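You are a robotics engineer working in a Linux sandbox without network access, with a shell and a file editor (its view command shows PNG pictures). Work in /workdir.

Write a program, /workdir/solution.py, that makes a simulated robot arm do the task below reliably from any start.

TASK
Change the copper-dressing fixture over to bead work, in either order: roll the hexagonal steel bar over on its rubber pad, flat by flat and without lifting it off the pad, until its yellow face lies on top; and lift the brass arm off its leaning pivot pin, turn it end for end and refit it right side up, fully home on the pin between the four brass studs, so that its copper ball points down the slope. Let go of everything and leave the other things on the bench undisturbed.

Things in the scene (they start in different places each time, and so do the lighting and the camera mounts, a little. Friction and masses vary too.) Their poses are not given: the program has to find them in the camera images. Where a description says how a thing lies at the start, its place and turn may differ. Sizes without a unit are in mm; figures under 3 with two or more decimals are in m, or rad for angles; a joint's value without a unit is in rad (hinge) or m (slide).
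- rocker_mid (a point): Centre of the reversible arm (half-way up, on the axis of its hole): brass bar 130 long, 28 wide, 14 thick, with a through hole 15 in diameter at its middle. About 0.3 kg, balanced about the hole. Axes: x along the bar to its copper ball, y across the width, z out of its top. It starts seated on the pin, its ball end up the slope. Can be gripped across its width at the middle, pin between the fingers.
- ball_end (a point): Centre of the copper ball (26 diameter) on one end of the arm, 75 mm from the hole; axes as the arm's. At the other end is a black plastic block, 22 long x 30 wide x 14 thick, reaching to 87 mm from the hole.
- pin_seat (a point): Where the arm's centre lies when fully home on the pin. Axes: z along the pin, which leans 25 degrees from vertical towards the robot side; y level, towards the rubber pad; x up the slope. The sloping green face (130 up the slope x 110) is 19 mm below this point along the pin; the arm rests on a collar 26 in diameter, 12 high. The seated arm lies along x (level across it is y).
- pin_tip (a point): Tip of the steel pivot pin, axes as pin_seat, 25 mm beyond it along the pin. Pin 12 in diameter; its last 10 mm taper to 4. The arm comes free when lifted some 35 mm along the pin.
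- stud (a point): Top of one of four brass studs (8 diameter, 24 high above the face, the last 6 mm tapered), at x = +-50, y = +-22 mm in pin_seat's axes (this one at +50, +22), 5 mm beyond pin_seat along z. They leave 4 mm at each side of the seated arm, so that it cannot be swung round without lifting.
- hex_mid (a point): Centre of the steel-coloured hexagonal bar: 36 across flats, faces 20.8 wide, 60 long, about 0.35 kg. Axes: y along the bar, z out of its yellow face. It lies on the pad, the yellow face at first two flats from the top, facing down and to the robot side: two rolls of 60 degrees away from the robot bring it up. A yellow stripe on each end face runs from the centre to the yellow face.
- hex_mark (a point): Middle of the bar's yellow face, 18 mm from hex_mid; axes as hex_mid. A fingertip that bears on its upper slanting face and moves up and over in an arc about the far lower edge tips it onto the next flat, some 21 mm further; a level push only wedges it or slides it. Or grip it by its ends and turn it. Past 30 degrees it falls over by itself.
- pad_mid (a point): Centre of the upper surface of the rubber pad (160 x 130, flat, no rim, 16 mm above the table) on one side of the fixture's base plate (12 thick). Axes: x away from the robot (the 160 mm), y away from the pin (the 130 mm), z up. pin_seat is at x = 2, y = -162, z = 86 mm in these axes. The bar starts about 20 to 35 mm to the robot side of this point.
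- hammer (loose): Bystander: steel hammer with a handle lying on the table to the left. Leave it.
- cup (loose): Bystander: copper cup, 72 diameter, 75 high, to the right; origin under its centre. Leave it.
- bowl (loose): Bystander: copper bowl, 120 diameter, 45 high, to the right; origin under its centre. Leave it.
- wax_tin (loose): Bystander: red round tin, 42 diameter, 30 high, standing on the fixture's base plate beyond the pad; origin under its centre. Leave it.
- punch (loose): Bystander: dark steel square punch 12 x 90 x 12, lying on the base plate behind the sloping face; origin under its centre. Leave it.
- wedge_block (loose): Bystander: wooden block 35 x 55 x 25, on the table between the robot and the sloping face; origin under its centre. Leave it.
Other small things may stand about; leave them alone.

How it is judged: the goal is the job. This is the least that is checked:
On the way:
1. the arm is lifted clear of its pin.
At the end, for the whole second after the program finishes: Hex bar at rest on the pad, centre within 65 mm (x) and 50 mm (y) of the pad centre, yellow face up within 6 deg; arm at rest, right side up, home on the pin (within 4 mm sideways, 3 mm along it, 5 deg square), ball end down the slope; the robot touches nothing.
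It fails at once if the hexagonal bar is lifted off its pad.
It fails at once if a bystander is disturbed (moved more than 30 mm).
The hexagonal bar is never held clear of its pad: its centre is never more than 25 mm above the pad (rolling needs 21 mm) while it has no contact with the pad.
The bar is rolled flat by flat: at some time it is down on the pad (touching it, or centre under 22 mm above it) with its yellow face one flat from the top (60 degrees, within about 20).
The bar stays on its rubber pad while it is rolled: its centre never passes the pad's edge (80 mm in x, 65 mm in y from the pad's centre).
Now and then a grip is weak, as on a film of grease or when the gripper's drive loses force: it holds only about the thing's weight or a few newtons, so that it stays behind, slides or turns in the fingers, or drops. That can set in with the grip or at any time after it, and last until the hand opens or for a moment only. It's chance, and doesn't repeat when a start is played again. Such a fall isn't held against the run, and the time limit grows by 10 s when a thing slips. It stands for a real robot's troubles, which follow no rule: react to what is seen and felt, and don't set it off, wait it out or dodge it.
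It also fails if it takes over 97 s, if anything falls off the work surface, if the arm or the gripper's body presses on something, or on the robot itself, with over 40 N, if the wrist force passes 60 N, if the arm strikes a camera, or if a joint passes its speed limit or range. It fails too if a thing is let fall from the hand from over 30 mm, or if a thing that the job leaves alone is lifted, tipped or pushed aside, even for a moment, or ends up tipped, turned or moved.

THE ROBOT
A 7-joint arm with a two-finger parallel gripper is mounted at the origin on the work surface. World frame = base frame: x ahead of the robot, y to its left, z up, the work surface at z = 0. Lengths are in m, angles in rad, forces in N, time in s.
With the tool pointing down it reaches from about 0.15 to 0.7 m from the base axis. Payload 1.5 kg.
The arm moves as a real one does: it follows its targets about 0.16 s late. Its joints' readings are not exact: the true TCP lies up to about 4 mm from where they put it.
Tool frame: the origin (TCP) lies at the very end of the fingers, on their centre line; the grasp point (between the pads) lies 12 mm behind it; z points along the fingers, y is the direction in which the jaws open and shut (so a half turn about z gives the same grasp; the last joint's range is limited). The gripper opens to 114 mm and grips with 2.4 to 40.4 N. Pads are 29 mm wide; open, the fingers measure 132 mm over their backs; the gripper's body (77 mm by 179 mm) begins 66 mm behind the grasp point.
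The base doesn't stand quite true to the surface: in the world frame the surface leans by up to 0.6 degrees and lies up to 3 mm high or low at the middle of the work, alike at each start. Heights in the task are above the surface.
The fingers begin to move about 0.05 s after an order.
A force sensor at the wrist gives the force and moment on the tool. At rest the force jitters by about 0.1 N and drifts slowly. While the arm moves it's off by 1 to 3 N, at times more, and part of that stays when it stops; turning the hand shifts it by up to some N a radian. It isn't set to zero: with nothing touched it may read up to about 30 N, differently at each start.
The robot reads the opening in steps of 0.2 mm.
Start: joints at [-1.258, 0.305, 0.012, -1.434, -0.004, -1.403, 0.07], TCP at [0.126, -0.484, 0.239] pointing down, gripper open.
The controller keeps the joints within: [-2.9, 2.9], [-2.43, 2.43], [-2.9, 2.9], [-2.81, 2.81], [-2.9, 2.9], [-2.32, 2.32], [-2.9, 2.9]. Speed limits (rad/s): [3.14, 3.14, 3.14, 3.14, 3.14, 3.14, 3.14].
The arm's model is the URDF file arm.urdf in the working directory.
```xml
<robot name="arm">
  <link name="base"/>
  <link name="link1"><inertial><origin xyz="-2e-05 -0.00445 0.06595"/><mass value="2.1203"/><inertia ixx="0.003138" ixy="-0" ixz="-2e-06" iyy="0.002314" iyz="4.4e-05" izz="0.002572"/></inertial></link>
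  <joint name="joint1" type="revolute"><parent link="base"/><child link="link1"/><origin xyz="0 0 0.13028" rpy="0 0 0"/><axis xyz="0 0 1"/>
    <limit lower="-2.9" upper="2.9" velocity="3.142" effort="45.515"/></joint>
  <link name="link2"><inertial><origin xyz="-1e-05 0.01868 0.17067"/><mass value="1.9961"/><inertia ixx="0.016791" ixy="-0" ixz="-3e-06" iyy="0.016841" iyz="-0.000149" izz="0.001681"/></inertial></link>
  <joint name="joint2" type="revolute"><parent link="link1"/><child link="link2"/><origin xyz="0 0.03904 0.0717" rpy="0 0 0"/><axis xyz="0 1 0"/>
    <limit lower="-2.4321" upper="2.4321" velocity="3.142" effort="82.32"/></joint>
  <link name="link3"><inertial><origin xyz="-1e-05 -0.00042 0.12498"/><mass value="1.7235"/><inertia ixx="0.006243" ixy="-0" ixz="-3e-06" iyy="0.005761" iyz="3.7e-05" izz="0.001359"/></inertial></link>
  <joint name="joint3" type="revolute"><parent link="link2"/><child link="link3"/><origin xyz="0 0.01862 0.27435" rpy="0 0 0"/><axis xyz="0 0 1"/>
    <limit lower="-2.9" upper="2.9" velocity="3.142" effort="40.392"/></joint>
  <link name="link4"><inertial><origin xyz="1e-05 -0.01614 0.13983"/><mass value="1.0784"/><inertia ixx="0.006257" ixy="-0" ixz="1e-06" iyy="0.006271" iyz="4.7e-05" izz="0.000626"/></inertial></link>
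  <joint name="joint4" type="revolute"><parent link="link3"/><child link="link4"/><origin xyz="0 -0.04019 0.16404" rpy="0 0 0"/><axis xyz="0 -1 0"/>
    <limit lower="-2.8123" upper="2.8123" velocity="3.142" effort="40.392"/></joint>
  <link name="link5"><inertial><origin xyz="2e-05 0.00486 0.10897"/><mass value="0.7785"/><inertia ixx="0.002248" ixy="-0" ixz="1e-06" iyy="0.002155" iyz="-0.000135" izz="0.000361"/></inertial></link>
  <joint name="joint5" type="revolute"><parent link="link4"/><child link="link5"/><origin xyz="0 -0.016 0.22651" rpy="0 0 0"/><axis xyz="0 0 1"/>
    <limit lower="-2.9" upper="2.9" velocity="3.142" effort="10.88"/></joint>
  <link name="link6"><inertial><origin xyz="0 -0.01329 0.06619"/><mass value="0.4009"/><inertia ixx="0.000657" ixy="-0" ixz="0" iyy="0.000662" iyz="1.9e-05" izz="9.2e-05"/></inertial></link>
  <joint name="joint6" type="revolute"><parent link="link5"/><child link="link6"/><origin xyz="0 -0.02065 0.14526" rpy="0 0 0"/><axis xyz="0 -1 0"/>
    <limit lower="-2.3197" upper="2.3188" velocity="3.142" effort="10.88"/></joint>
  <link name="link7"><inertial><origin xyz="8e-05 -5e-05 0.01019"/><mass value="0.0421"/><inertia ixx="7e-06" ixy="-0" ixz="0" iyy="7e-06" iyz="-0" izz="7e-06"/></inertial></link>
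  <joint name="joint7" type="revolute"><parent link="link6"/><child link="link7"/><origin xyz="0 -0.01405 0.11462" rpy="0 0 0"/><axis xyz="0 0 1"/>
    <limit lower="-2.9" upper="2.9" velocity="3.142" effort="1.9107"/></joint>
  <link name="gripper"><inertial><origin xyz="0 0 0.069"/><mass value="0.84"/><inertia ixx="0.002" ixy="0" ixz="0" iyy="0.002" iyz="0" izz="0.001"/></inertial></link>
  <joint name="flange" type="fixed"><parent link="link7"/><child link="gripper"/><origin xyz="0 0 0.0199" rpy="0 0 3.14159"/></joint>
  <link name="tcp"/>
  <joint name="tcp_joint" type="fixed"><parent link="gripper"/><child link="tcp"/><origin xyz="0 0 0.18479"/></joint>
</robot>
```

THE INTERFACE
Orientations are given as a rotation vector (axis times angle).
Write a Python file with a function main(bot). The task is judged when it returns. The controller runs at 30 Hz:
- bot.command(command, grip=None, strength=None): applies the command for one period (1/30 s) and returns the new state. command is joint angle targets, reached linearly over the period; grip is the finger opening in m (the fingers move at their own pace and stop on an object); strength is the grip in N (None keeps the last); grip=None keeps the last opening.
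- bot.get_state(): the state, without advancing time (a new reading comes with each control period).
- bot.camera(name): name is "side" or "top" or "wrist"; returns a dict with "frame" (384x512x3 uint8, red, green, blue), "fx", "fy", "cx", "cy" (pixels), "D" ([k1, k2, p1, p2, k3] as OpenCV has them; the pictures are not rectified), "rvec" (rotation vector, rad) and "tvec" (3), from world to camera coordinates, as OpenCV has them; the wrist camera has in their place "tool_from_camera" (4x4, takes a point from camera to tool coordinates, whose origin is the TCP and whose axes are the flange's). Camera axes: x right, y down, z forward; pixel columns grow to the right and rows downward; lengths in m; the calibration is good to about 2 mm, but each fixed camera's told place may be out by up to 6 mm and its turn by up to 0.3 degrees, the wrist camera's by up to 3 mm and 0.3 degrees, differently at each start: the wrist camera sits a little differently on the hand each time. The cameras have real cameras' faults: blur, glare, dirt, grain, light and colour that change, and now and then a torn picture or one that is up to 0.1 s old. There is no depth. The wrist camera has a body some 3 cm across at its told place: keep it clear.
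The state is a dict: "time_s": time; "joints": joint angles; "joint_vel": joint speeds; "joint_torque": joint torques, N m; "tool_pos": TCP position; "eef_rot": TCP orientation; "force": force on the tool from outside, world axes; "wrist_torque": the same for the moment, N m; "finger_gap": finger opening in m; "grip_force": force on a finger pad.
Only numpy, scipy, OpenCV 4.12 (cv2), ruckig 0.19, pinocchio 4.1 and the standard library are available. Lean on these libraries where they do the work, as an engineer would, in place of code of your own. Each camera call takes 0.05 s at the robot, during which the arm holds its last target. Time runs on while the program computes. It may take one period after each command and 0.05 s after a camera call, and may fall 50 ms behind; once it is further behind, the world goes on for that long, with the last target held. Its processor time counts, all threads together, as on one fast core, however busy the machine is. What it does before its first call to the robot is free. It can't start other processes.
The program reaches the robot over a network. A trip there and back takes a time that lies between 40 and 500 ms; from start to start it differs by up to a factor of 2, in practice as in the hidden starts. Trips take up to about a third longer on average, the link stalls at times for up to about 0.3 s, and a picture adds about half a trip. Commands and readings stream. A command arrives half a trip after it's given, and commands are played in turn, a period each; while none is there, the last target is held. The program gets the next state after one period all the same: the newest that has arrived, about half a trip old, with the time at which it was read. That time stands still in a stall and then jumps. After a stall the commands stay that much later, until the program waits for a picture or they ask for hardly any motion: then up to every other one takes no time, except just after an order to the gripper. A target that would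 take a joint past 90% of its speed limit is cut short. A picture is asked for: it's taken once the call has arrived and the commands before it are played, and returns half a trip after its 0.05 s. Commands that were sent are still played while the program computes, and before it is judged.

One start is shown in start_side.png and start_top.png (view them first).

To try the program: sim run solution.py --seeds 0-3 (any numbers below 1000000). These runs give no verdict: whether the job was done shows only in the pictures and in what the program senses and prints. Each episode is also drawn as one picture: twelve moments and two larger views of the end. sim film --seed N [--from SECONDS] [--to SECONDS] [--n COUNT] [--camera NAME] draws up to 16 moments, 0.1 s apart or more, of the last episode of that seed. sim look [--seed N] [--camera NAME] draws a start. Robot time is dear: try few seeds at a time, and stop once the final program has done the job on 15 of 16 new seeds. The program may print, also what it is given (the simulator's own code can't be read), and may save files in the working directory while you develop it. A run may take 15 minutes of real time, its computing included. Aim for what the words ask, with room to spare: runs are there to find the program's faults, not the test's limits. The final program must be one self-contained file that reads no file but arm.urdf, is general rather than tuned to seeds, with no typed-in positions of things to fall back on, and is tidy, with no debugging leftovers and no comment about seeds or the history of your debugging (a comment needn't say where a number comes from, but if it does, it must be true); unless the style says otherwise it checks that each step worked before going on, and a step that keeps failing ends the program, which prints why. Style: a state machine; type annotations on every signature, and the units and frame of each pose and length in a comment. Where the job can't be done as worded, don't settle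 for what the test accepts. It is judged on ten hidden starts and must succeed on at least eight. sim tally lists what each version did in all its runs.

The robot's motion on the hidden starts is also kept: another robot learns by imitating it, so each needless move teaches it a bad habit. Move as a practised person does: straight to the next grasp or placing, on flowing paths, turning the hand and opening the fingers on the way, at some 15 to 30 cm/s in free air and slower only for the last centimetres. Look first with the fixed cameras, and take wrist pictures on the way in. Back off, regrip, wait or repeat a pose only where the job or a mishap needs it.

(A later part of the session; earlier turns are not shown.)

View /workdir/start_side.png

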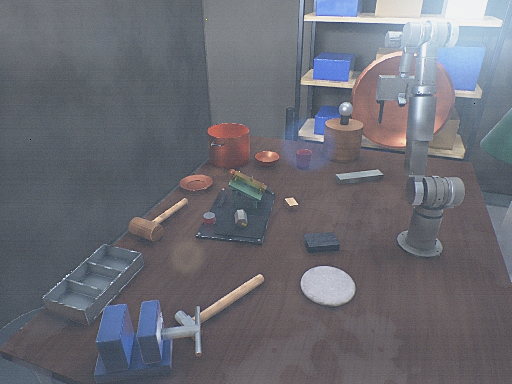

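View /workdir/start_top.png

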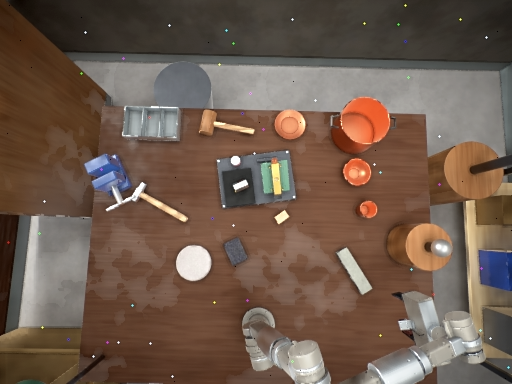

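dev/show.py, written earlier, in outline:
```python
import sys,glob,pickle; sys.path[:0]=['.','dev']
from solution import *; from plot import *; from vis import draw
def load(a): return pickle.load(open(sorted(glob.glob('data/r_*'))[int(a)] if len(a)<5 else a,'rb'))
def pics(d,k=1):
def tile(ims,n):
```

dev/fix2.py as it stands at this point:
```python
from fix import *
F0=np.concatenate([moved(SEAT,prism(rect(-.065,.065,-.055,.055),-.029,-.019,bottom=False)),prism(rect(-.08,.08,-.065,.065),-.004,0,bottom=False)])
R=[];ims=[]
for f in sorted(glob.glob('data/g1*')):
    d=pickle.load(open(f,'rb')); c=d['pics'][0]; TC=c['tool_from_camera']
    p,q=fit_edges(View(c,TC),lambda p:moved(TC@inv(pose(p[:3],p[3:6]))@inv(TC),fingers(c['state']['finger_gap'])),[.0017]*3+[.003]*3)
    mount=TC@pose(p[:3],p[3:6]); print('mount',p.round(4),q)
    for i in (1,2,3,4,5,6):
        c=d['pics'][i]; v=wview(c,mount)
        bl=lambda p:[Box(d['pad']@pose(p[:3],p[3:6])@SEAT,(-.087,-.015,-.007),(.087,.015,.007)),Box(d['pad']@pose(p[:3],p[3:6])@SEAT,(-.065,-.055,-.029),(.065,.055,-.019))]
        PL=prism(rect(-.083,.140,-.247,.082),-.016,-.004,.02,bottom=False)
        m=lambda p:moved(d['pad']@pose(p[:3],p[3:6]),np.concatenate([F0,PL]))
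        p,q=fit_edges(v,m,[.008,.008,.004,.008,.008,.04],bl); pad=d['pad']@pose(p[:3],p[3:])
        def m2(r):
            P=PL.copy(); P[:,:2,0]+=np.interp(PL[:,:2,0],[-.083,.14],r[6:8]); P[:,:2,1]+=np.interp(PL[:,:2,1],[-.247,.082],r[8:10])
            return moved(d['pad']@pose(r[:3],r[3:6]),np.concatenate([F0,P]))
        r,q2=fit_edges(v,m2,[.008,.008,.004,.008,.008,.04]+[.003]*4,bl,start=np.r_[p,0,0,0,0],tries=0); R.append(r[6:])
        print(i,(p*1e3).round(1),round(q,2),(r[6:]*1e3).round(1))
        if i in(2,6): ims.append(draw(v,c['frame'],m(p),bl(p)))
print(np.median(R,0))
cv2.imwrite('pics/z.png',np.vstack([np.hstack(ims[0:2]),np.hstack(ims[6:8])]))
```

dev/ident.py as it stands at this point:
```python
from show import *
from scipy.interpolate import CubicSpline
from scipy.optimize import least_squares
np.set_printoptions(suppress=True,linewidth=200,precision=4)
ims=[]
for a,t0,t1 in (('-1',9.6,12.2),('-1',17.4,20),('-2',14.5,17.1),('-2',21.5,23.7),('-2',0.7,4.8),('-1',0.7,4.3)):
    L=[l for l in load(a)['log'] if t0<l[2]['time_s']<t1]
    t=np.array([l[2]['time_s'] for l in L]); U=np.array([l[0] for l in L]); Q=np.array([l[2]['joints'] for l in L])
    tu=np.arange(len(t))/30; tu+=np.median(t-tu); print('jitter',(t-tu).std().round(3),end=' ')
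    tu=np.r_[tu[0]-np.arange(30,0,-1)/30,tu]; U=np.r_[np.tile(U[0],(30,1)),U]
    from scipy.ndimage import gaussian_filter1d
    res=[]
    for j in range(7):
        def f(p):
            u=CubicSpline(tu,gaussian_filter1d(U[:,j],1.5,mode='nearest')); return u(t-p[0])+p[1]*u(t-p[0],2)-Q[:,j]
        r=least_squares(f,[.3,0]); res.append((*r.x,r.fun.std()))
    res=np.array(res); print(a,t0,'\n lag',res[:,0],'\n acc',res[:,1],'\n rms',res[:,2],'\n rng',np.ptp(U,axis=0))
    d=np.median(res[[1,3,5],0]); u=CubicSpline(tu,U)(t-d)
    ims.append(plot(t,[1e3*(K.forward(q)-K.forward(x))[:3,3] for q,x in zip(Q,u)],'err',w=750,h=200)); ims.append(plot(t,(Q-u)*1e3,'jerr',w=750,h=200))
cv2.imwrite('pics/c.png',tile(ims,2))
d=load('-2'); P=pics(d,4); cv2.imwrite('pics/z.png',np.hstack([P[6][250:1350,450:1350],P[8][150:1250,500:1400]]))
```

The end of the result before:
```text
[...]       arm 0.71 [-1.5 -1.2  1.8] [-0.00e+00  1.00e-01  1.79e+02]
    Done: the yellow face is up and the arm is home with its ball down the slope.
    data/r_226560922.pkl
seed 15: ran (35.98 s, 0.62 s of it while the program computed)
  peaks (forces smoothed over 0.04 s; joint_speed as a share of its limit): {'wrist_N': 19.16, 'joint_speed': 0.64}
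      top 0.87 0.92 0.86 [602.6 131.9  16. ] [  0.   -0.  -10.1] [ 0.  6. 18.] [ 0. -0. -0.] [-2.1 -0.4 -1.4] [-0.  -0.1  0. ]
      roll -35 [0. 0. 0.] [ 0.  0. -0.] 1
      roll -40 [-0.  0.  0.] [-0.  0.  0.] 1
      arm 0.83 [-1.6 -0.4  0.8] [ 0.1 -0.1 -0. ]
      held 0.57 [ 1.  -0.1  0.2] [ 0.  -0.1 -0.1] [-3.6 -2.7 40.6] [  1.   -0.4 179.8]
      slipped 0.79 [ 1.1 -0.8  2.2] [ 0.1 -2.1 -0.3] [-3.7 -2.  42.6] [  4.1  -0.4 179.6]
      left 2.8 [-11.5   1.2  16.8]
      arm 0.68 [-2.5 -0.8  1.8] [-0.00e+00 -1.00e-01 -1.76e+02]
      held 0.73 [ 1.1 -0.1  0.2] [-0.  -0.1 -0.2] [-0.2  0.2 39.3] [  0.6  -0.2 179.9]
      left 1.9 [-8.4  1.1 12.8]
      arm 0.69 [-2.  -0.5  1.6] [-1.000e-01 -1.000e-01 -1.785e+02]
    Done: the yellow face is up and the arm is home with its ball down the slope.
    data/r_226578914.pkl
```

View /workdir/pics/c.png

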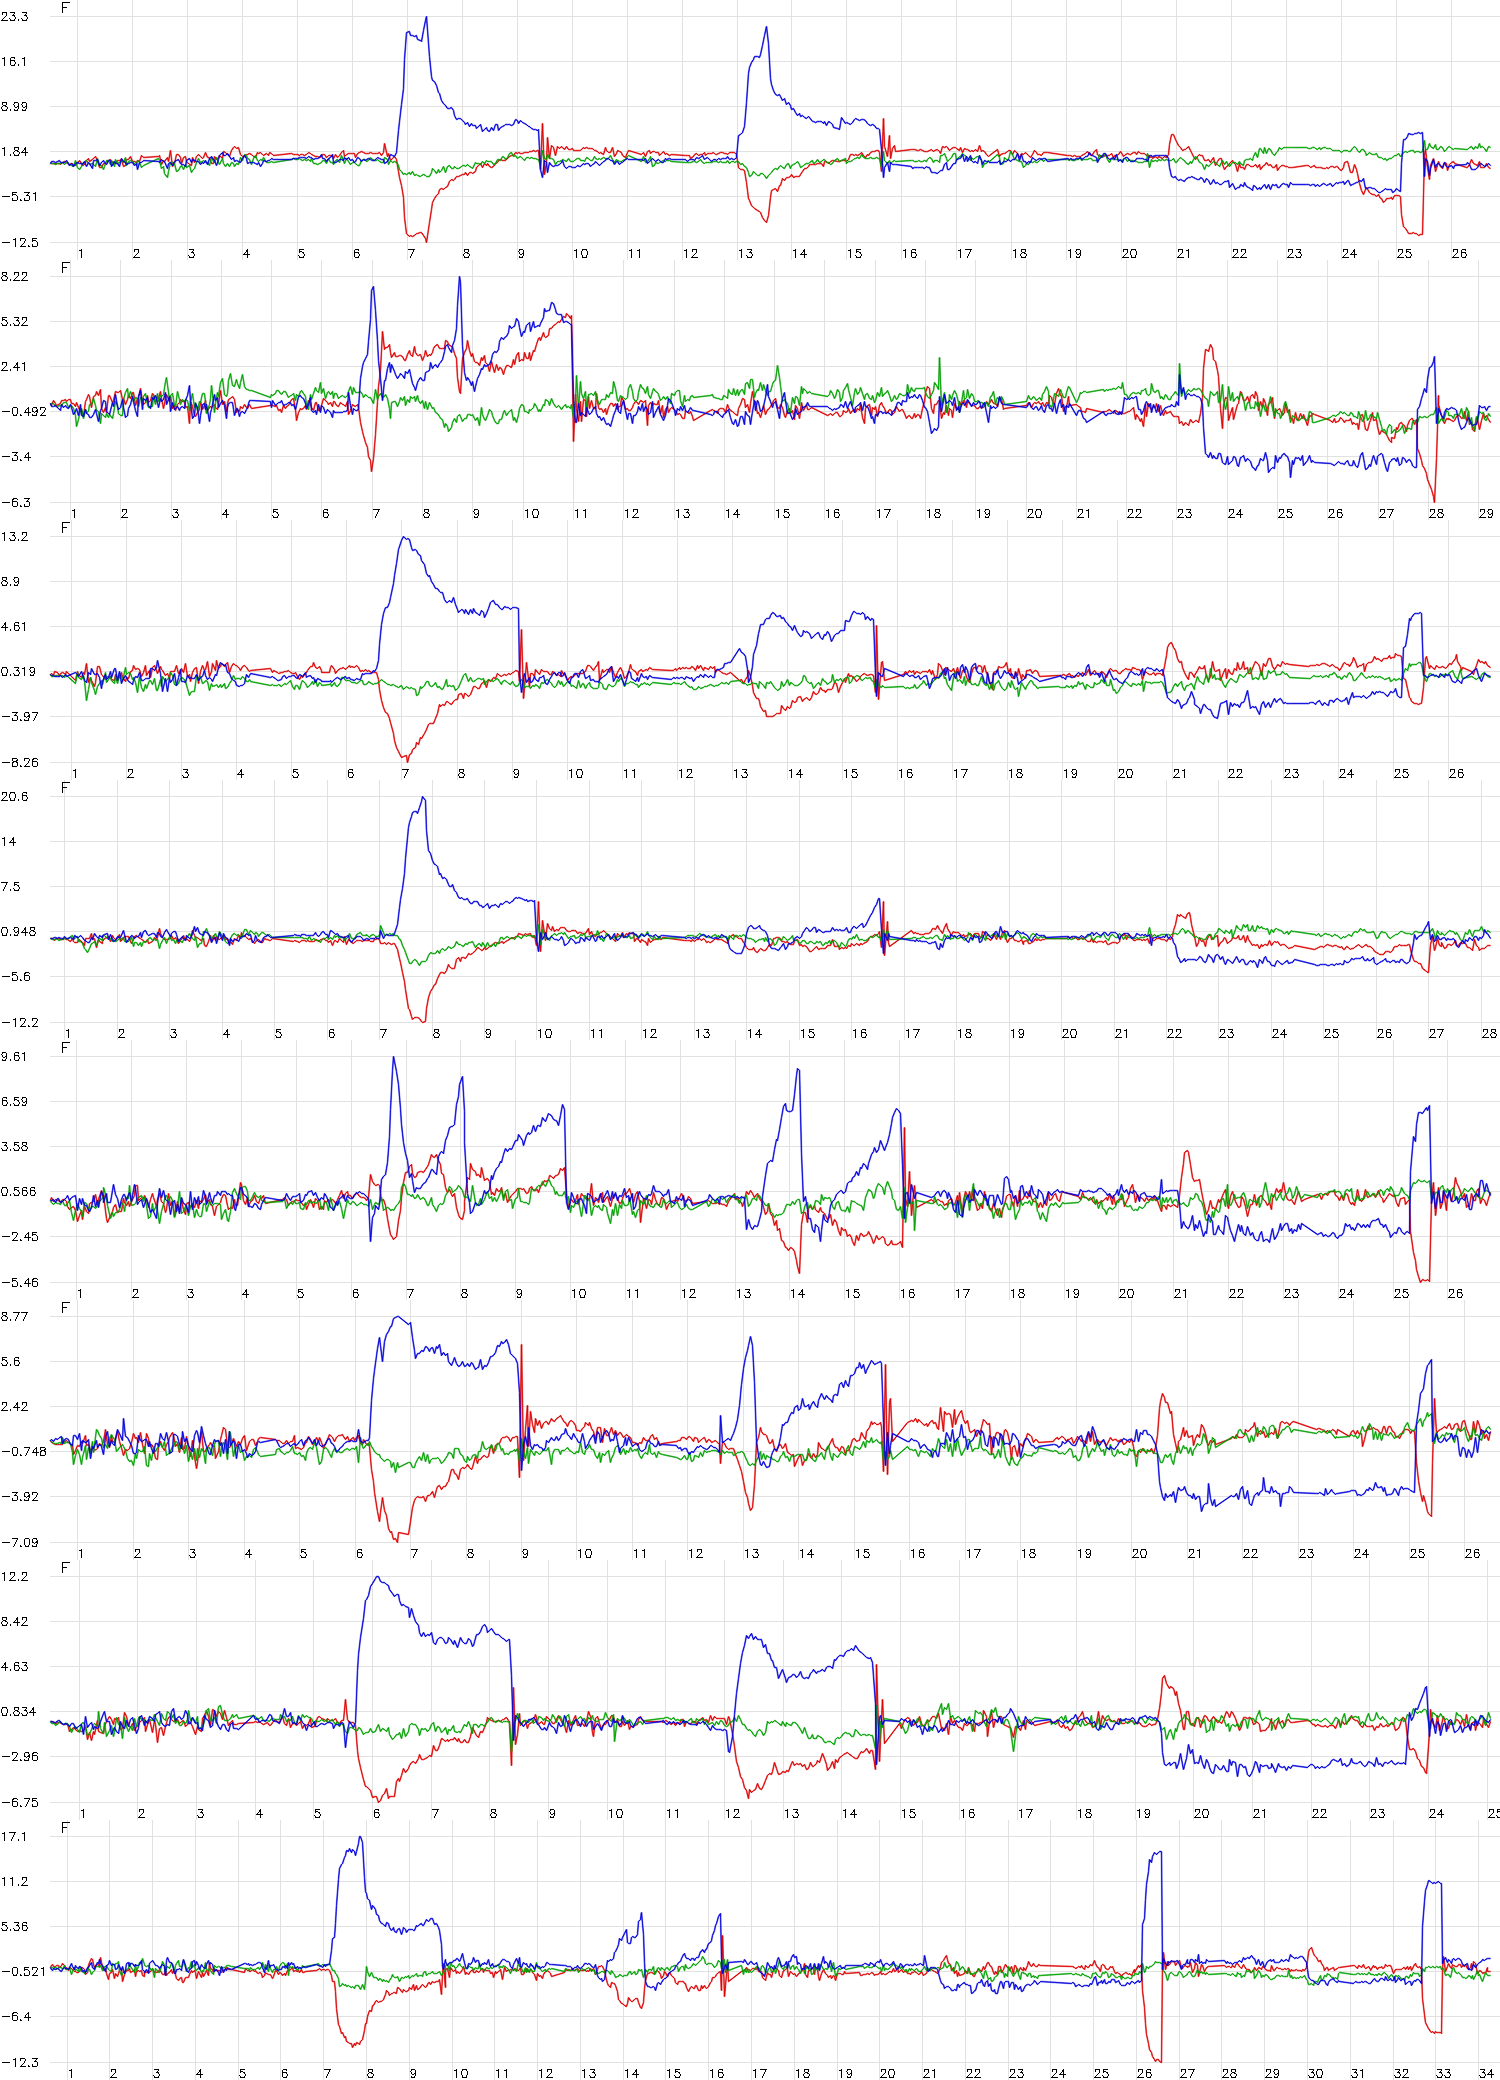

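```bash
cd /workdir; sed -n '/^seed 9: ran/,/data\//p' /tmp/o; grep -E "yellow [-01]|^seed.*ran" /tmp/o | tr -s ' ' | paste -sd' ' | sed 's/seed/\nseed/g; s/yellow//g'; python - <<'E'
import sys; sys.path.insert(0,'dev')
from show import *
d=load('data/r_226524367.pkl'); e=load('data/r_226578914.pkl'); e['fits']=[f for i,f in enumerate(e['fits']) if f[0]!=6 or e['fits'][i-1][0]!=6 or e['fits'][i-2][0]!=6]
cv2.imwrite('pics/z.png',tile(pics(d)[2:]+pics(e)[6:8],3)); cv2.imwrite('pics/c.png',np.vstack(curves(d)))
E
```

View /workdir/pics/z.png

View /workdir/pics/c.png

```text
seed 9: ran (30.95 s, 0.29 s of it while the program computed)
  peaks (forces smoothed over 0.04 s; joint_speed as a share of its limit): {'wrist_N': 8.92, 'joint_speed': 0.64}
  printed:
      0.0 s  SURVEY
      top 0.67 0.91 0.93 [563.8  95.2  16. ] [0.  0.  7.8] [ 40. -10.  18.] [  0.  -0. -18.] [ 1.4 -0.4  0.1] [0.  0.1 0. ]
      0.6 s  APPROACH_BAR
      4.3 s  INSPECT_BAR
      fixture 0.57 [-7.  -4.1  3.4] [-1.1  0.2 -0.9]
      bar 0.69 [33.9 -9.6 17.7] [  0.    0.  -19.5] [-6.  -1.5 -0.3] [ 0.   0.  -1.5]
      4.9 s  ROLL_BAR
      roll -30 [-50.1  -2.1   0.2] [-0.   0.  14.6] 1
     13.0 s  INSPECT_BAR
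      fixture 0.59 [ 0.1  0.3 -0.6] [-0.  -0.1  0. ]
      bar 0.56 [ 7.1  2.2 17.9] [-0.  -0.  -5.3] [-1.6 -0.6 -0.1] [-0.  -0.  -0.2]
      yellow 0 -0.07 0.0 [237. 248. 252.]
      yellow 1 0.01 1.0 [154. 156. 152.]
     13.7 s  APPROACH_ARM
     15.3 s  INSPECT_ARM
      fixture 0.75 [-0.8 -0.2 -0.2] [-0.5  0.3 -0. ]
      arm 0.81 [-1.9 -0.4 -0.1] [ 0.1 -0.2  0. ]
     16.0 s  GRIP_ARM
     17.6 s  TURN_ARM
     18.5 s  LET_GO
     19.4 s  INSPECT_ARM
      fixture 0.74 [-0.2 -0.   1.2] [-0.1  0.1  0.1]
      arm 0.77 [-2.  -1.3  0.3] [ 1.   0.  -0.1]
     19.9 s  APPROACH_ARM
     20.9 s  INSPECT_ARM
      fixture 0.75 [ 0.4  0.3 -1.1] [-0.1 -0.1 -0. ]
      arm 0.78 [-1.4 -1.4 -0.2] [ 0.1 -0.1  0.1]
     21.5 s  GRIP_ARM
     23.1 s  TURN_ARM
     25.4 s  SIGHT_ARM
      fixture 0.59 [ 1.5  1.2 -0.8] [-0.3 -0.4 -0. ]
      held 0.69 [-0.4 -0.3  0.3] [-0.  -0.2 -0.1] [-2.2 -1.  40.7] [  1.1  -0.5 179.9]
     26.0 s  SEAT_ARM
      left 0.1 [-3.   0.1  4.8]
     27.9 s  LET_GO
     29.1 s  INSPECT_ARM
      fixture 0.56 [-2.4  0.1 -0.7] [-0.2 -0.3 -0. ]
      arm 0.77 [-1.4 -0.6  1.3] [-1.000e-01 -1.000e-01 -1.787e+02]
      bar 0.68 [ 6.5  5.8 18.1] [-0.  -0.  -5.8] [-0.9  3.5  0.2] [ 0.   0.  -0.5]
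      yellow 0 0.0 0.0 [255. 255. 255.]
      yellow 1 0.06 1.0 [196. 188. 173.]
    Done: the yellow face is up and the arm is home with its ball down the slope.
    data/r_226524367.pkl

seed 8: ran (28.36 s, 0.22 s of it while the program computed)   0 0.0 0.0 [255. 255. 255.]   1 0.22 1.0 [159. 142. 97.]   -1 -0.03 1.0 [160. 159. 168.]   0 0.16 0.88 [255. 255. 210.]   0 0.24 1.0 [255. 255. 188.]   1 -0.02 1.0 [181. 181. 184.] 
seed 9: ran (30.95 s, 0.29 s of it while the program computed)   0 -0.07 0.0 [237. 248. 252.]   1 0.01 1.0 [154. 156. 152.]   0 0.0 0.0 [255. 255. 255.]   1 0.06 1.0 [196. 188. 173.] 
seed 10: ran (28.52 s, 0.15 s of it while the program computed)   0 0.0 0.0 [255. 255. 255.]   1 0.51 1.0 [170. 152. 47.]   -1 -0.02 1.0 [136. 131. 132.]   0 0.19 1.0 [255. 255. 201.]   0 0.37 1.0 [255. 255. 154.]   1 -0.03 1.0 [137. 135. 138.] 
seed 11: ran (30.01 s, 0.15 s of it while the program computed)   -1 -0.0 1.0 [139. 135. 133.]   0 0.0 0.0 [255. 255. 255.]   1 0.43 1.0 [185. 162. 60.]   -1 0.01 0.64 [249. 228. 219.]   0 0.18 0.98 [255. 255. 206.]   0 0.42 1.0 [255. 255. 139.]   1 0.02 1.0 [193. 182. 174.] 
seed 12: ran (28.4 s, 0.21 s of it while the program computed)   0 0.0 0.0 [255. 255. 255.]   1 0.39 1.0 [120. 103. 40.]   -1 0.02 1.0 [176. 180. 171.]   0 0.49 1.0 [172. 157. 55.]   0 0.0 0.0 [255. 255. 255.]   1 0.07 1.0 [85. 76. 63.] 
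seed 13: ran (28.12 s, 0.16 s of it while the program computed)   0 0.0 0.0 [255. 255. 255.]   1 0.41 1.0 [157. 128. 41.]   -1 0.07 1.0 [100. 96. 87.]   0 0.4 1.0 [211. 183. 76.]   0 0.25 1.0 [255. 255. 186.]   1 0.05 1.0 [119. 115. 107.] 
seed 14: ran (26.67 s, 0.13 s of it while the program computed)   0 0.0 0.0 [255. 255. 255.]   1 0.27 1.0 [116. 89. 38.]   -1 -0.04 1.0 [178. 174. 180.]   0 0.35 1.0 [192. 161. 72.]   0 0.14 0.72 [255. 255. 216.]   1 -0.04 1.0 [120. 119. 120.] 
seed 15: ran (35.98 s, 0.62 s of it while the program computed)   0 0.0 0.0 [255. 255. 255.]   1 0.36 1.0 [170. 166. 92.]   -1 -0.08 1.0 [114. 114. 123.]   0 0.47 1.0 [213. 211. 103.]   0 0.02 0.0 [255. 255. 249.]   1 -0.02 1.0 [138. 112. 105.]
```

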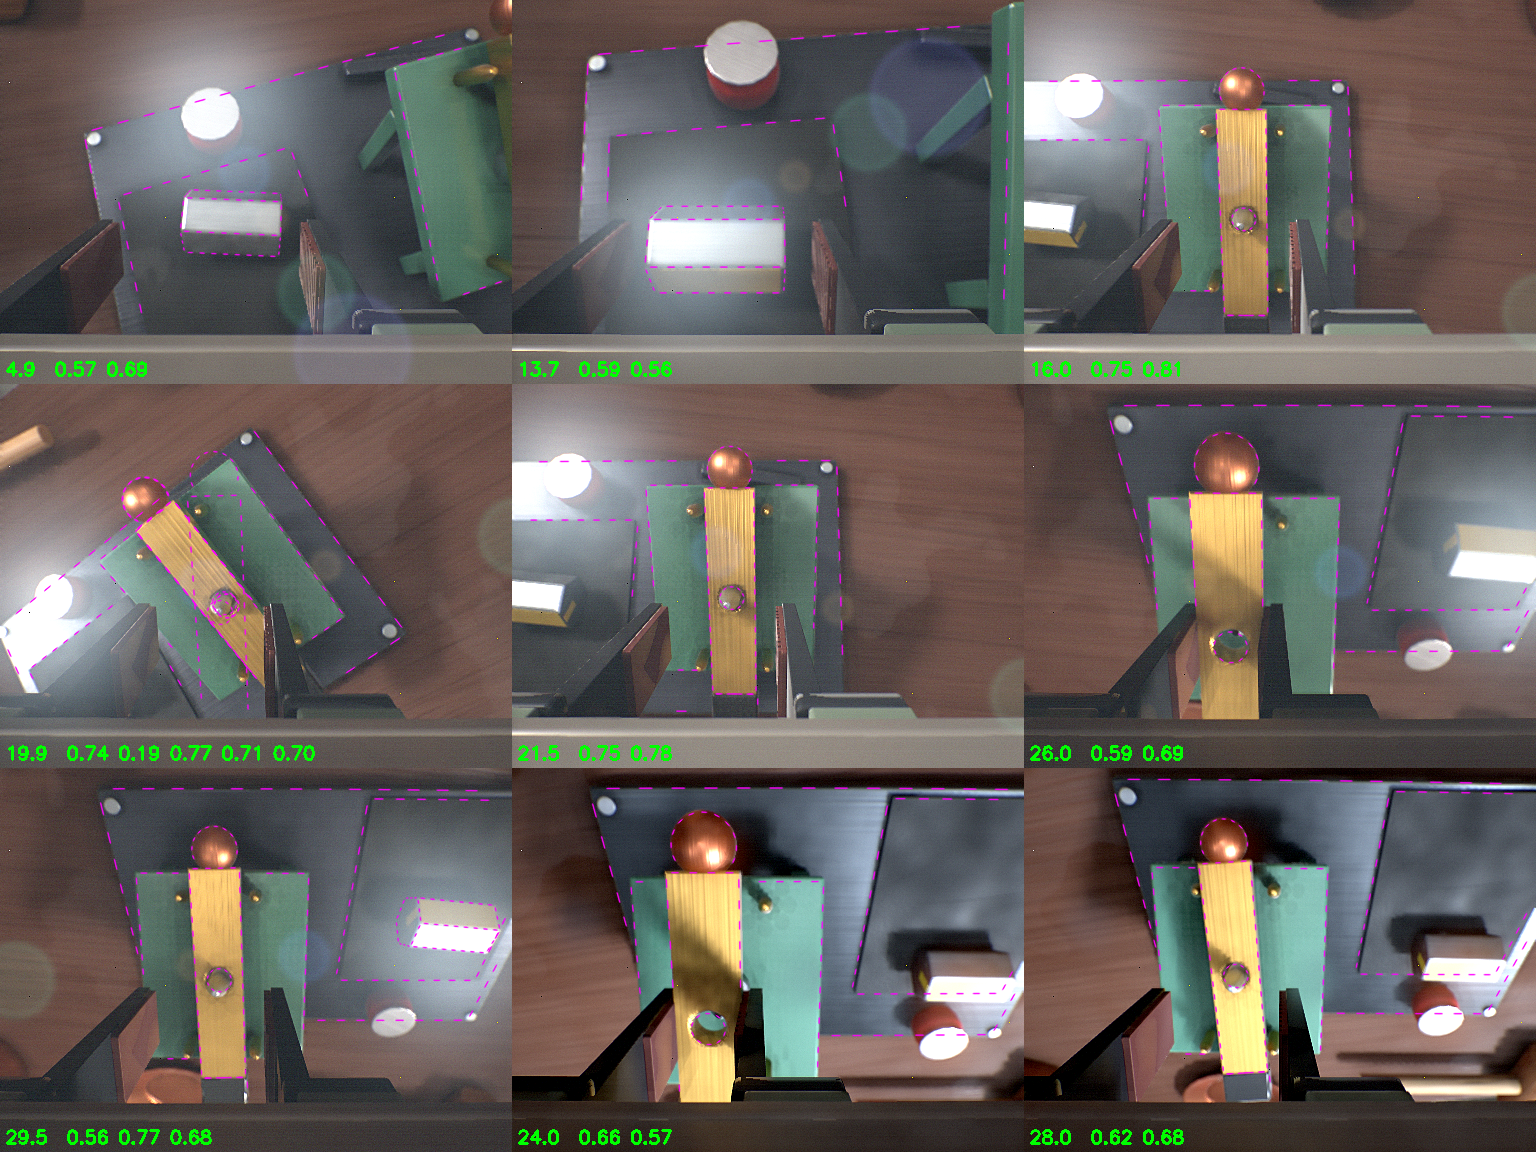

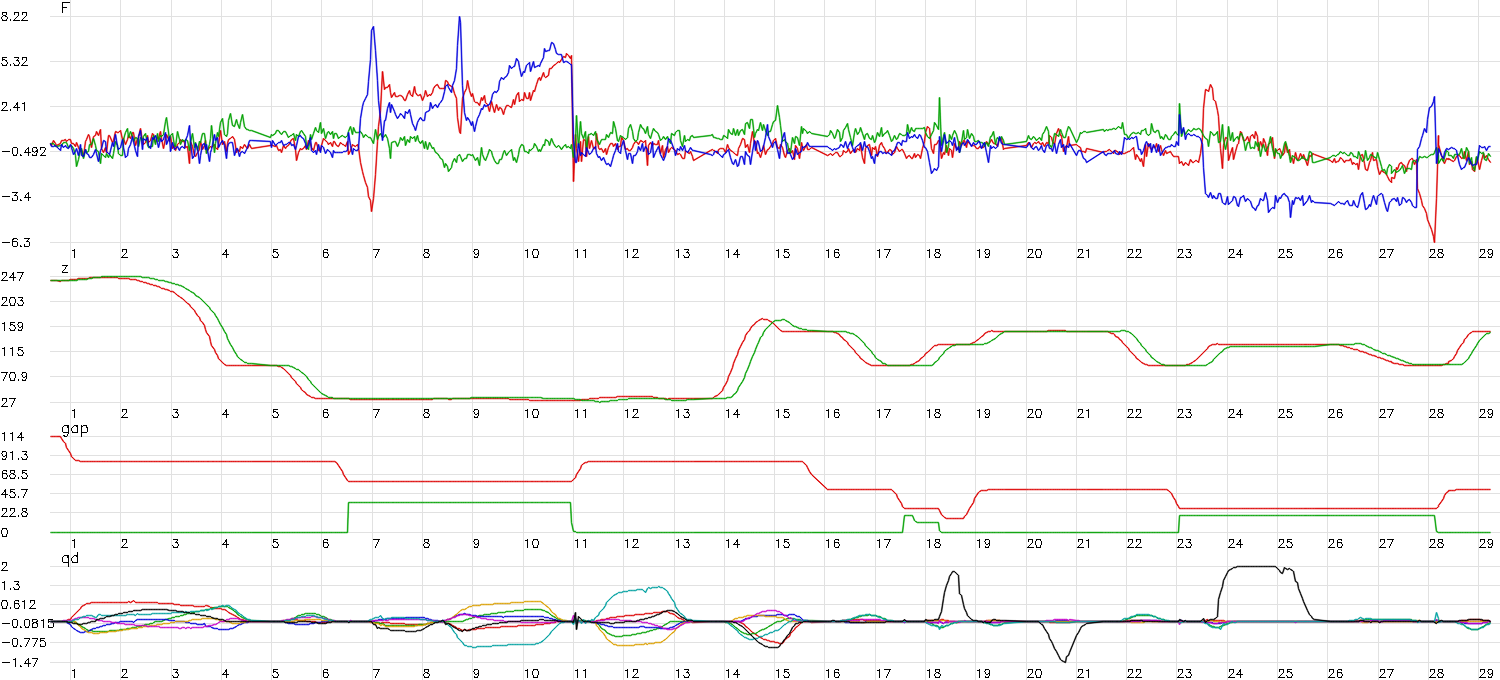

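```bash
cd /workdir; cat > dev/yel.py <<'E'
from show import *
import re
np.set_printoptions(suppress=True,linewidth=200,precision=1)
fs=['data/r_224982801.pkl','data/r_225879063.pkl','data/r_225875889.pkl','data/r_225867162.pkl','data/r_225864586.pkl']+re.findall(r'data/r_\d+.pkl',open('/tmp/o').read())
def ev(view,bar):
    spots = lattice((-0.005, 0, 0.005), np.linspace(-0.024, 0.024, 9), (BAR_HALF,)).reshape(-1, 3)
    halo=placed(bar,BAR_SHAPE*1.22)[:,0]; hp=view.project(halo); hull=cv2.convexHull(hp.astype(np.float32))
    edge=np.array([cv2.pointPolygonTest(hull,tuple(map(float,p)),True)<1.5 for p in hp])&view.sees(halo); hp=hp[edge]; out={}
    for k in (-1,0,1):
        face=bar@about_y(-k*FLAT); eye=apply(inv(face),view.eye)-(0,0,BAR_HALF); P=apply(face,spots); P=P[view.sees(P)]
        if eye[2]<.3*norm(eye) or len(P)<9: continue
        px=view.project(P); c=view.colours(px); b=view.colours(hp[norm(px[:,None]-hp,axis=2).argmin(1)])
        r,g,bl=c.T; raw=np.median((np.minimum(r,g)-bl-abs(r-g)/2)/(r+20))
        D=np.median(c-b,0); r,g,bl=D; y=(min(r,g)-bl-abs(r-g)/2)
        out[k]='%d:raw %.2f y %3.0f rel %.2f c%s b%s'%(k,raw,y,y/(abs(r)+30),np.median(c,0).astype(int),np.median(b,0).astype(int))
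    return out
for f in fs:
    d=load(f); print(f); bar=None
    for i in range(3,len(d['pics'])):
        F=[x for x in d['fits'] if x[0]==i]; pad=F[0][7]@pose((0,.1,-.04)); B=[x for x in F if x[3].shape==BAR_SHAPE.shape]
        if B: bar=inv(pad)@B[0][7]
        v=View(d['pics'][i],inv(F[0][1]),[Box(*b) for b in F[0][2]]); print('  ',i,'B' if B else ' ',' | '.join(ev(v,pad@bar).values()))
E
python dev/yel.py; python - <<'E'
import sys; sys.path.insert(0,'dev')
from show import *
import re
np.set_printoptions(suppress=True,linewidth=200,precision=1)
for f in re.findall(r'data/r_\d+.pkl',open('/tmp/o').read()):
    d=load(f); L=d['log']; i=[i for i,c in enumerate(d['pics']) if abs(c['state']['finger_gap']-.028)<.002][0]; c=d['pics'][i]; t=c['state']['time_s']
    seat=[x for x in d['fits'] if x[0]==i][0][7]@pose((0,.1,-.04))@SEAT; s0=[x for x in d['fits'] if x[0]==i-1][0][7]@pose((0,.1,-.04))@SEAT; R=seat[:3,:3].T; j=max(k for k,l in enumerate(L) if l[2]['time_s']<t)
    e=lambda k:1e3*R@(L[k][2]['tool_pos']-K.forward(L[k-10][0])[:3,3])
    print('fixshift',1e3*R@(seat-s0)[:3,3],'turn',e(j-45),e(j-25),'pic',1e3*R@(c['state']['tool_pos']-K.forward(L[j][0])[:3,3]),'down',e(j+25)[:2],e(j+40)[:2],'F',R@(np.mean([L[k][2]['force'] for k in range(j+36,j+44)],0)-c['state']['force']))
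E
```

```text
data/r_224982801.pkl
   3 B 0:raw 0.00 y   9 rel 0.09 c[254 254 254] b[189 196 208] | 1:raw 0.14 y  35 rel 0.24 c[254 254 216] b[136 147 153]
   4 B 0:raw 0.00 y   6 rel 0.07 c[254 254 254] b[198 208 219] | 1:raw -0.02 y   4 rel 0.04 c[210 205 208] b[127 138 151]
   5 B 0:raw 0.00 y   2 rel 0.01 c[254 254 254] b[165 171 176] | 1:raw 0.00 y   0 rel 0.00 c[167 158 155] b[85 91 94]
   6 B 0:raw 0.00 y   1 rel 0.01 c[254 254 254] b[168 173 177] | 1:raw -0.01 y   3 rel 0.03 c[185 173 172] b[92 93 97]
   7 B 0:raw 0.00 y  -0 rel -0.00 c[254 254 254] b[165 171 173] | 1:raw -0.01 y   2 rel 0.02 c[182 167 162] b[78 87 96]
   8 B 0:raw 0.00 y  -3 rel -0.02 c[254 254 254] b[165 174 176] | 1:raw -0.01 y   4 rel 0.04 c[166 157 154] b[ 93  98 103]
   9 B 0:raw 0.00 y   2 rel 0.02 c[254 254 254] b[187 199 207] | 1:raw 0.20 y  57 rel 0.42 c[254 254 199] b[149 159 166]
data/r_225879063.pkl
   3 B 0:raw 0.00 y  -3 rel -0.03 c[254 254 254] b[180 190 192] | 1:raw 0.15 y  46 rel 0.34 c[254 254 212] b[148 158 165]
   4 B -1:raw -0.03 y  -7 rel -0.05 c[175 161 162] b[65 70 72] | 0:raw 0.03 y   2 rel 0.02 c[254 254 247] b[142 146 143]
   5   0:raw 0.06 y  13 rel 0.08 c[254 254 239] b[121 120 118] | 1:raw -0.01 y  -6 rel -0.08 c[158 149 148] b[119 122 120]
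   6   0:raw 0.12 y  15 rel 0.08 c[254 254 221] b[97 73 86] | 1:raw -0.01 y   1 rel 0.00 c[213 211 211] b[96 96 96]
   7 B 0:raw 0.08 y -37 rel -0.22 c[254 254 232] b[115  70  77] | 1:raw -0.01 y  -2 rel -0.01 c[229 228 226] b[96 97 96]
data/r_225875889.pkl
   3 B 0:raw -0.06 y -21 rel -0.11 c[242 251 253] b[83 78 72] | 1:raw -0.02 y  -4 rel -0.07 c[45 41 41] b[8 6 1]
   4 B 0:raw -0.01 y -16 rel -0.09 c[252 254 254] b[94 90 81] | 1:raw 0.48 y  64 rel 0.46 c[112 103  34] b[0 1 1]
   5 B -1:raw 0.00 y   5 rel 0.02 c[254 254 254] b[71 75 82] | 0:raw 0.33 y  63 rel 0.33 c[254 254 162] b[92 71 76]
   6   -1:raw -0.08 y -21 rel -0.21 c[141 126 131] b[67 46 48] | 0:raw 0.49 y 106 rel 0.48 c[254 254 119] b[64 45 47] | 1:raw -0.21 y -10 rel -0.15 c[63 32 33] b[30 12 11]
   7   0:raw 0.44 y  84 rel 0.42 c[254 251 129] b[86 62 55] | 1:raw -0.07 y  -0 rel -0.00 c[68 45 41] b[10  6  7]
   8 B 0:raw 0.43 y  74 rel 0.38 c[254 252 132] b[92 66 57] | 1:raw -0.04 y   0 rel 0.00 c[69 47 41] b[16  8  8]
data/r_225867162.pkl
   3 B 0:raw -0.08 y   4 rel 0.04 c[231 241 248] b[158 176 190] | 1:raw 0.07 y  19 rel 0.18 c[203 199 185] b[127 138 147]
   4 B -1:raw -0.01 y  -0 rel -0.01 c[126 117 115] b[71 78 83] | 0:raw 0.31 y  85 rel 0.41 c[254 228 131] b[78 85 88]
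   5   0:raw 0.26 y  52 rel 0.32 c[172 149  87] b[40 45 48] | 1:raw -0.02 y  -1 rel -0.01 c[69 64 63] b[38 43 47]
   6   0:raw 0.28 y  54 rel 0.33 c[178 154  86] b[46 51 54] | 1:raw 0.01 y   2 rel 0.02 c[102  98  96] b[39 45 49]
   7 B 0:raw 0.28 y  57 rel 0.35 c[182 157  88] b[47 52 55] | 1:raw 0.01 y   1 rel 0.01 c[109 103 100] b[40 46 51]
data/r_225864586.pkl
   3 B 0:raw -0.04 y -12 rel -0.05 c[249 239 245] b[52 53 52] | 1:raw 0.35 y  86 rel 0.36 c[233 188  78] b[22 23 23]
   4 B -1:raw -0.03 y  -4 rel -0.02 c[160 134 126] b[45 49 51] | 0:raw 0.34 y 104 rel 0.49 c[254 238 135] b[74 78 77]
   5   0:raw 0.32 y  91 rel 0.41 c[254 227 125] b[65 67 71] | 1:raw -0.04 y  -6 rel -0.07 c[86 73 71] b[31 31 31]
   6   0:raw 0.46 y 131 rel 0.58 c[254 249 119] b[59 55 57] | 1:raw -0.02 y  -4 rel -0.03 c[134 118 112] b[19 18 19]
   7 B 0:raw 0.44 y 129 rel 0.58 c[254 242 116] b[63 59 61] | 1:raw -0.02 y  -2 rel -0.01 c[134 121 117] b[5 7 7]
data/r_226509009.pkl
   3 B 0:raw 0.00 y -20 rel -0.12 c[254 254 254] b[92 96 97] | 1:raw 0.22 y  38 rel 0.36 c[158 141  97] b[85 89 90]
   4 B -1:raw -0.04 y  -6 rel -0.06 c[159 158 166] b[70 76 78] | 0:raw 0.17 y  44 rel 0.32 c[254 254 208] b[146 149 150]
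   5   0:raw 0.11 y  24 rel 0.15 c[254 254 225] b[121 126 127] | 1:raw -0.03 y  -4 rel -0.06 c[148 150 153] b[117 121 123]
   6   0:raw 0.26 y  72 rel 0.39 c[254 254 183] b[ 99 105 106] | 1:raw -0.03 y  -3 rel -0.02 c[187 188 192] b[77 84 88]
   7 B 0:raw 0.24 y  68 rel 0.37 c[254 254 187] b[104 110 113] | 1:raw -0.02 y  -3 rel -0.02 c[179 180 183] b[83 89 93]
data/r_226524367.pkl
   3 B 0:raw -0.07 y  -0 rel -0.00 c[238 248 252] b[126 136 144] | 1:raw 0.01 y  10 rel 0.12 c[152 155 150] b[109 119 130]
   4   -1:raw -0.10 y   1 rel 0.03 c[117 123 127] b[104 113 119] | 0:raw 0.00 y   1 rel 0.00 c[254 254 254] b[104 113 119] | 1:raw 0.20 y  38 rel 0.30 c[146 124  78] b[50 57 62]
   5   
   6   -1:raw -0.11 y   1 rel 0.02 c[119 125 131] b[115 123 131] | 0:raw 0.00 y   4 rel 0.02 c[254 254 254] b[115 123 131] | 1:raw 0.21 y  38 rel 0.31 c[145 123  78] b[51 56 63]
   7   0:raw 0.00 y   4 rel 0.03 c[254 254 254] b[163 174 183] | 1:raw 0.06 y  13 rel 0.13 c[209 202 187] b[146 160 171]
   8 B 0:raw 0.00 y   0 rel 0.00 c[254 254 254] b[170 185 192] | 1:raw 0.06 y  16 rel 0.17 c[195 189 172] b[129 141 150]
data/r_226515410.pkl
   3 B 0:raw 0.00 y -17 rel -0.08 c[254 254 254] b[67 57 56] | 1:raw 0.51 y  93 rel 0.61 c[167 150  45] b[43 44 42]
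   4 B -1:raw -0.02 y -41 rel -0.40 c[135 128 129] b[63 32 23] | 0:raw 0.20 y  47 rel 0.30 c[254 254 201] b[127 126 122]
   5   0:raw 0.34 y  91 rel 0.39 c[254 254 160] b[49 48 47] | 1:raw -0.04 y  -5 rel -0.09 c[79 73 75] b[56 55 53]
   6   0:raw 0.40 y 105 rel 0.46 c[254 254 145] b[58 56 56] | 1:raw -0.03 y  -3 rel -0.03 c[121 119 122] b[37 36 36]
   7 B 0:raw 0.37 y  97 rel 0.43 c[254 254 154] b[60 59 57] | 1:raw -0.03 y  -4 rel -0.03 c[137 134 138] b[3 3 2]
data/r_226511813.pkl
   3 B -1:raw 0.00 y   1 rel 0.01 c[141 134 131] b[65 66 61] | 0:raw 0.00 y -18 rel -0.08 c[254 254 254] b[65 58 50] | 1:raw 0.43 y  87 rel 0.42 c[184 162  60] b[2 1 3]
   4 B -1:raw 0.00 y  11 rel 0.06 c[243 227 220] b[83 55 54] | 0:raw 0.17 y -67 rel -2.02 c[254 254 208] b[251 198 167]
   5   0:raw 0.42 y 105 rel 0.41 c[254 254 138] b[29 26 23] | 1:raw 0.03 y  12 rel 0.08 c[130 115 102] b[5 4 5]
   6   0:raw 0.42 y 107 rel 0.45 c[254 254 139] b[47 54 48] | 1:raw 0.02 y   5 rel 0.02 c[192 181 175] b[3 5 7]
   7 B 0:raw 0.42 y 113 rel 0.48 c[254 254 138] b[49 44 50] | 1:raw 0.02 y   7 rel 0.03 c[190 181 173] b[2 5 7]
data/r_226555423.pkl
   3 B 0:raw 0.00 y -16 rel -0.07 c[254 254 254] b[62 43 41] | 1:raw 0.39 y  53 rel 0.37 c[119 102  39] b[5 8 9]
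   4 B -1:raw 0.02 y -11 rel -0.07 c[177 181 171] b[53 54 52] | 0:raw 0.49 y  93 rel 0.76 c[172 157  54] b[82 81 78]
   5   -1:raw -0.02 y  32 rel 0.16 c[214 219 182] b[50 49 49] | 0:raw 0.47 y 133 rel 0.57 c[254 248 118] b[48 49 48] | 1:raw 0.05 y   3 rel 0.07 c[34 32 28] b[11 12 12]
   6   0:raw 0.06 y   8 rel 0.06 c[254 254 238] b[163 162 145] | 1:raw 0.09 y   7 rel 0.10 c[58 49 38] b[11 12 11]
   7 B 0:raw 0.00 y  -5 rel -0.02 c[254 254 254] b[61 60 56] | 1:raw 0.08 y   7 rel 0.07 c[85 76 62] b[15 17 17]
data/r_226558485.pkl
   3 B 0:raw 0.00 y  -7 rel -0.04 c[254 254 254] b[102 101  95] | 1:raw 0.41 y  71 rel 0.38 c[157 127  41] b[0 0 0]
   4 B -1:raw 0.06 y   7 rel 0.08 c[99 96 86] b[35 30 28] | 0:raw 0.40 y  92 rel 0.57 c[210 182  75] b[79 77 75]
   5   0:raw 0.09 y  13 rel 0.06 c[254 254 229] b[72 66 65] | 1:raw 0.01 y   1 rel 0.01 c[79 62 55] b[2 0 0]
   6   0:raw 0.26 y  62 rel 0.32 c[254 254 184] b[89 84 82] | 1:raw 0.05 y   7 rel 0.05 c[113 110 102] b[0 0 0]
   7 B 0:raw 0.25 y  63 rel 0.33 c[254 254 185] b[92 86 83] | 1:raw 0.05 y   6 rel 0.04 c[118 114 106] b[0 0 0]
data/r_226560922.pkl
   3 B 0:raw 0.00 y  -9 rel -0.04 c[254 254 254] b[73 68 67] | 1:raw 0.27 y  32 rel 0.24 c[116  88  37] b[11 18 16]
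   4 B -1:raw -0.03 y  -9 rel -0.07 c[177 176 181] b[69 69 70] | 0:raw 0.35 y  75 rel 0.54 c[192 160  70] b[80 78 79]
   5   0:raw 0.26 y  68 rel 0.43 c[254 254 184] b[127 126 125] | 1:raw -0.04 y   0 rel 0.01 c[78 75 77] b[44 40 47]
   6   0:raw 0.02 y -10 rel -0.14 c[254 254 245] b[212 207 192] | 1:raw -0.03 y  -2 rel -0.02 c[119 119 122] b[52 58 61]
   7 B 0:raw 0.14 y   7 rel 0.05 c[254 254 216] b[153 154 160] | 1:raw -0.03 y  -0 rel -0.00 c[120 119 120] b[49 53 57]
data/r_226578914.pkl
   3 B 0:raw 0.00 y   3 rel 0.02 c[254 254 254] b[121 122 126] | 1:raw 0.36 y  76 rel 0.38 c[169 165  88] b[0 0 0]
   4 B -1:raw -0.08 y  -6 rel -0.06 c[112 115 122] b[47 52 58] | 0:raw 0.46 y 113 rel 0.67 c[212 211 102] b[77 84 93]
   5   0:raw 0.00 y   4 rel 0.03 c[254 254 254] b[172 168 172] | 1:raw 0.01 y  -5 rel -0.06 c[118  88  71] b[62 42 28]
   6   0:raw 0.02 y  16 rel 0.17 c[254 254 248] b[192 185 198] | 1:raw -0.03 y  -2 rel -0.01 c[135 111 106] b[24 12  7]
   7   0:raw 0.05 y  17 rel 0.16 c[254 254 241] b[173 165 174] | 1:raw -0.04 y  -4 rel -0.03 c[132 114 110] b[28 13  9]
   8   0:raw 0.03 y  14 rel 0.14 c[254 254 245] b[187 178 191] | 1:raw -0.04 y  -6 rel -0.04 c[133 109 102] b[31 23 23]
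   9 B 0:raw 0.02 y  14 rel 0.14 c[254 254 248] b[186 177 190] | 1:raw -0.02 y  -1 rel -0.01 c[137 112 105] b[33 17 12]
fixshift [ 3.3  1.4 -0.1] turn [-3.9 -0.3 -1.9] [-3.4 -0.5 -0.4] pic [-0.9 -0.1  0.2] down [-1.6  0.1] [-1.3 -0.6] F [-4.6 -0.7  1.3]
fixshift [ 1.5  1.2 -0.8] turn [-4.4  0.3 -1.6] [-4.6  0.3 -1.5] pic [-1.4  0.1 -0.4] down [ 2.7 -1.4] [-0.6 -0.1] F [-0.7 -0.7  0.5]
fixshift [-1.1  0.5  0.6] turn [-3.   0.1 -1.4] [-2.7 -0.1 -0.5] pic [-0.3  0.1  0.4] down [2.2 0.1] [ 0.7 -0.3] F [ 1.  -0.   0.9]
fixshift [0.4 1.8 0.3] turn [-4.3 -4.2 -1.5] [-4.6 -3.6 -1.4] pic [-0.8 -0.4 -0.2] down [0.7 0.9] [1.1 0.3] F [-0.6 -0.2  0.4]
fixshift [ 0.5  0.5 -2.8] turn [-4.2  0.  -1.9] [-3.8 -0.8 -0.5] pic [-1.  -0.1  0.2] down [1.9 0.4] [ 0.1 -0.1] F [0.2 0.3 0.2]
fixshift [ 0.6  1.6 -0.7] turn [-1.6  0.1 -1. ] [-1.6 -0.1 -0.7] pic [-0.9 -0.  -0.2] down [ 1.  -0.9] [-0.7  0. ] F [ 0.1 -0.3  0.3]
fixshift [ 0.4  0.3 -1.8] turn [-5.3  1.  -1.6] [-4.6  2.5 -1.8] pic [-1.1  0.8 -0.4] down [ 2.4 -1.7] [ 0.  -0.2] F [-0.3  0.2  0.4]
fixshift [ 2.3  1.9 -0.5] turn [-1.1 -3.1 -0.8] [-1.2 -3.1 -0.8] pic [-0.6 -0.7 -0.2] down [2.3 0.8] [-0.9  0.6] F [-0.7 -0.6  0.4]
```

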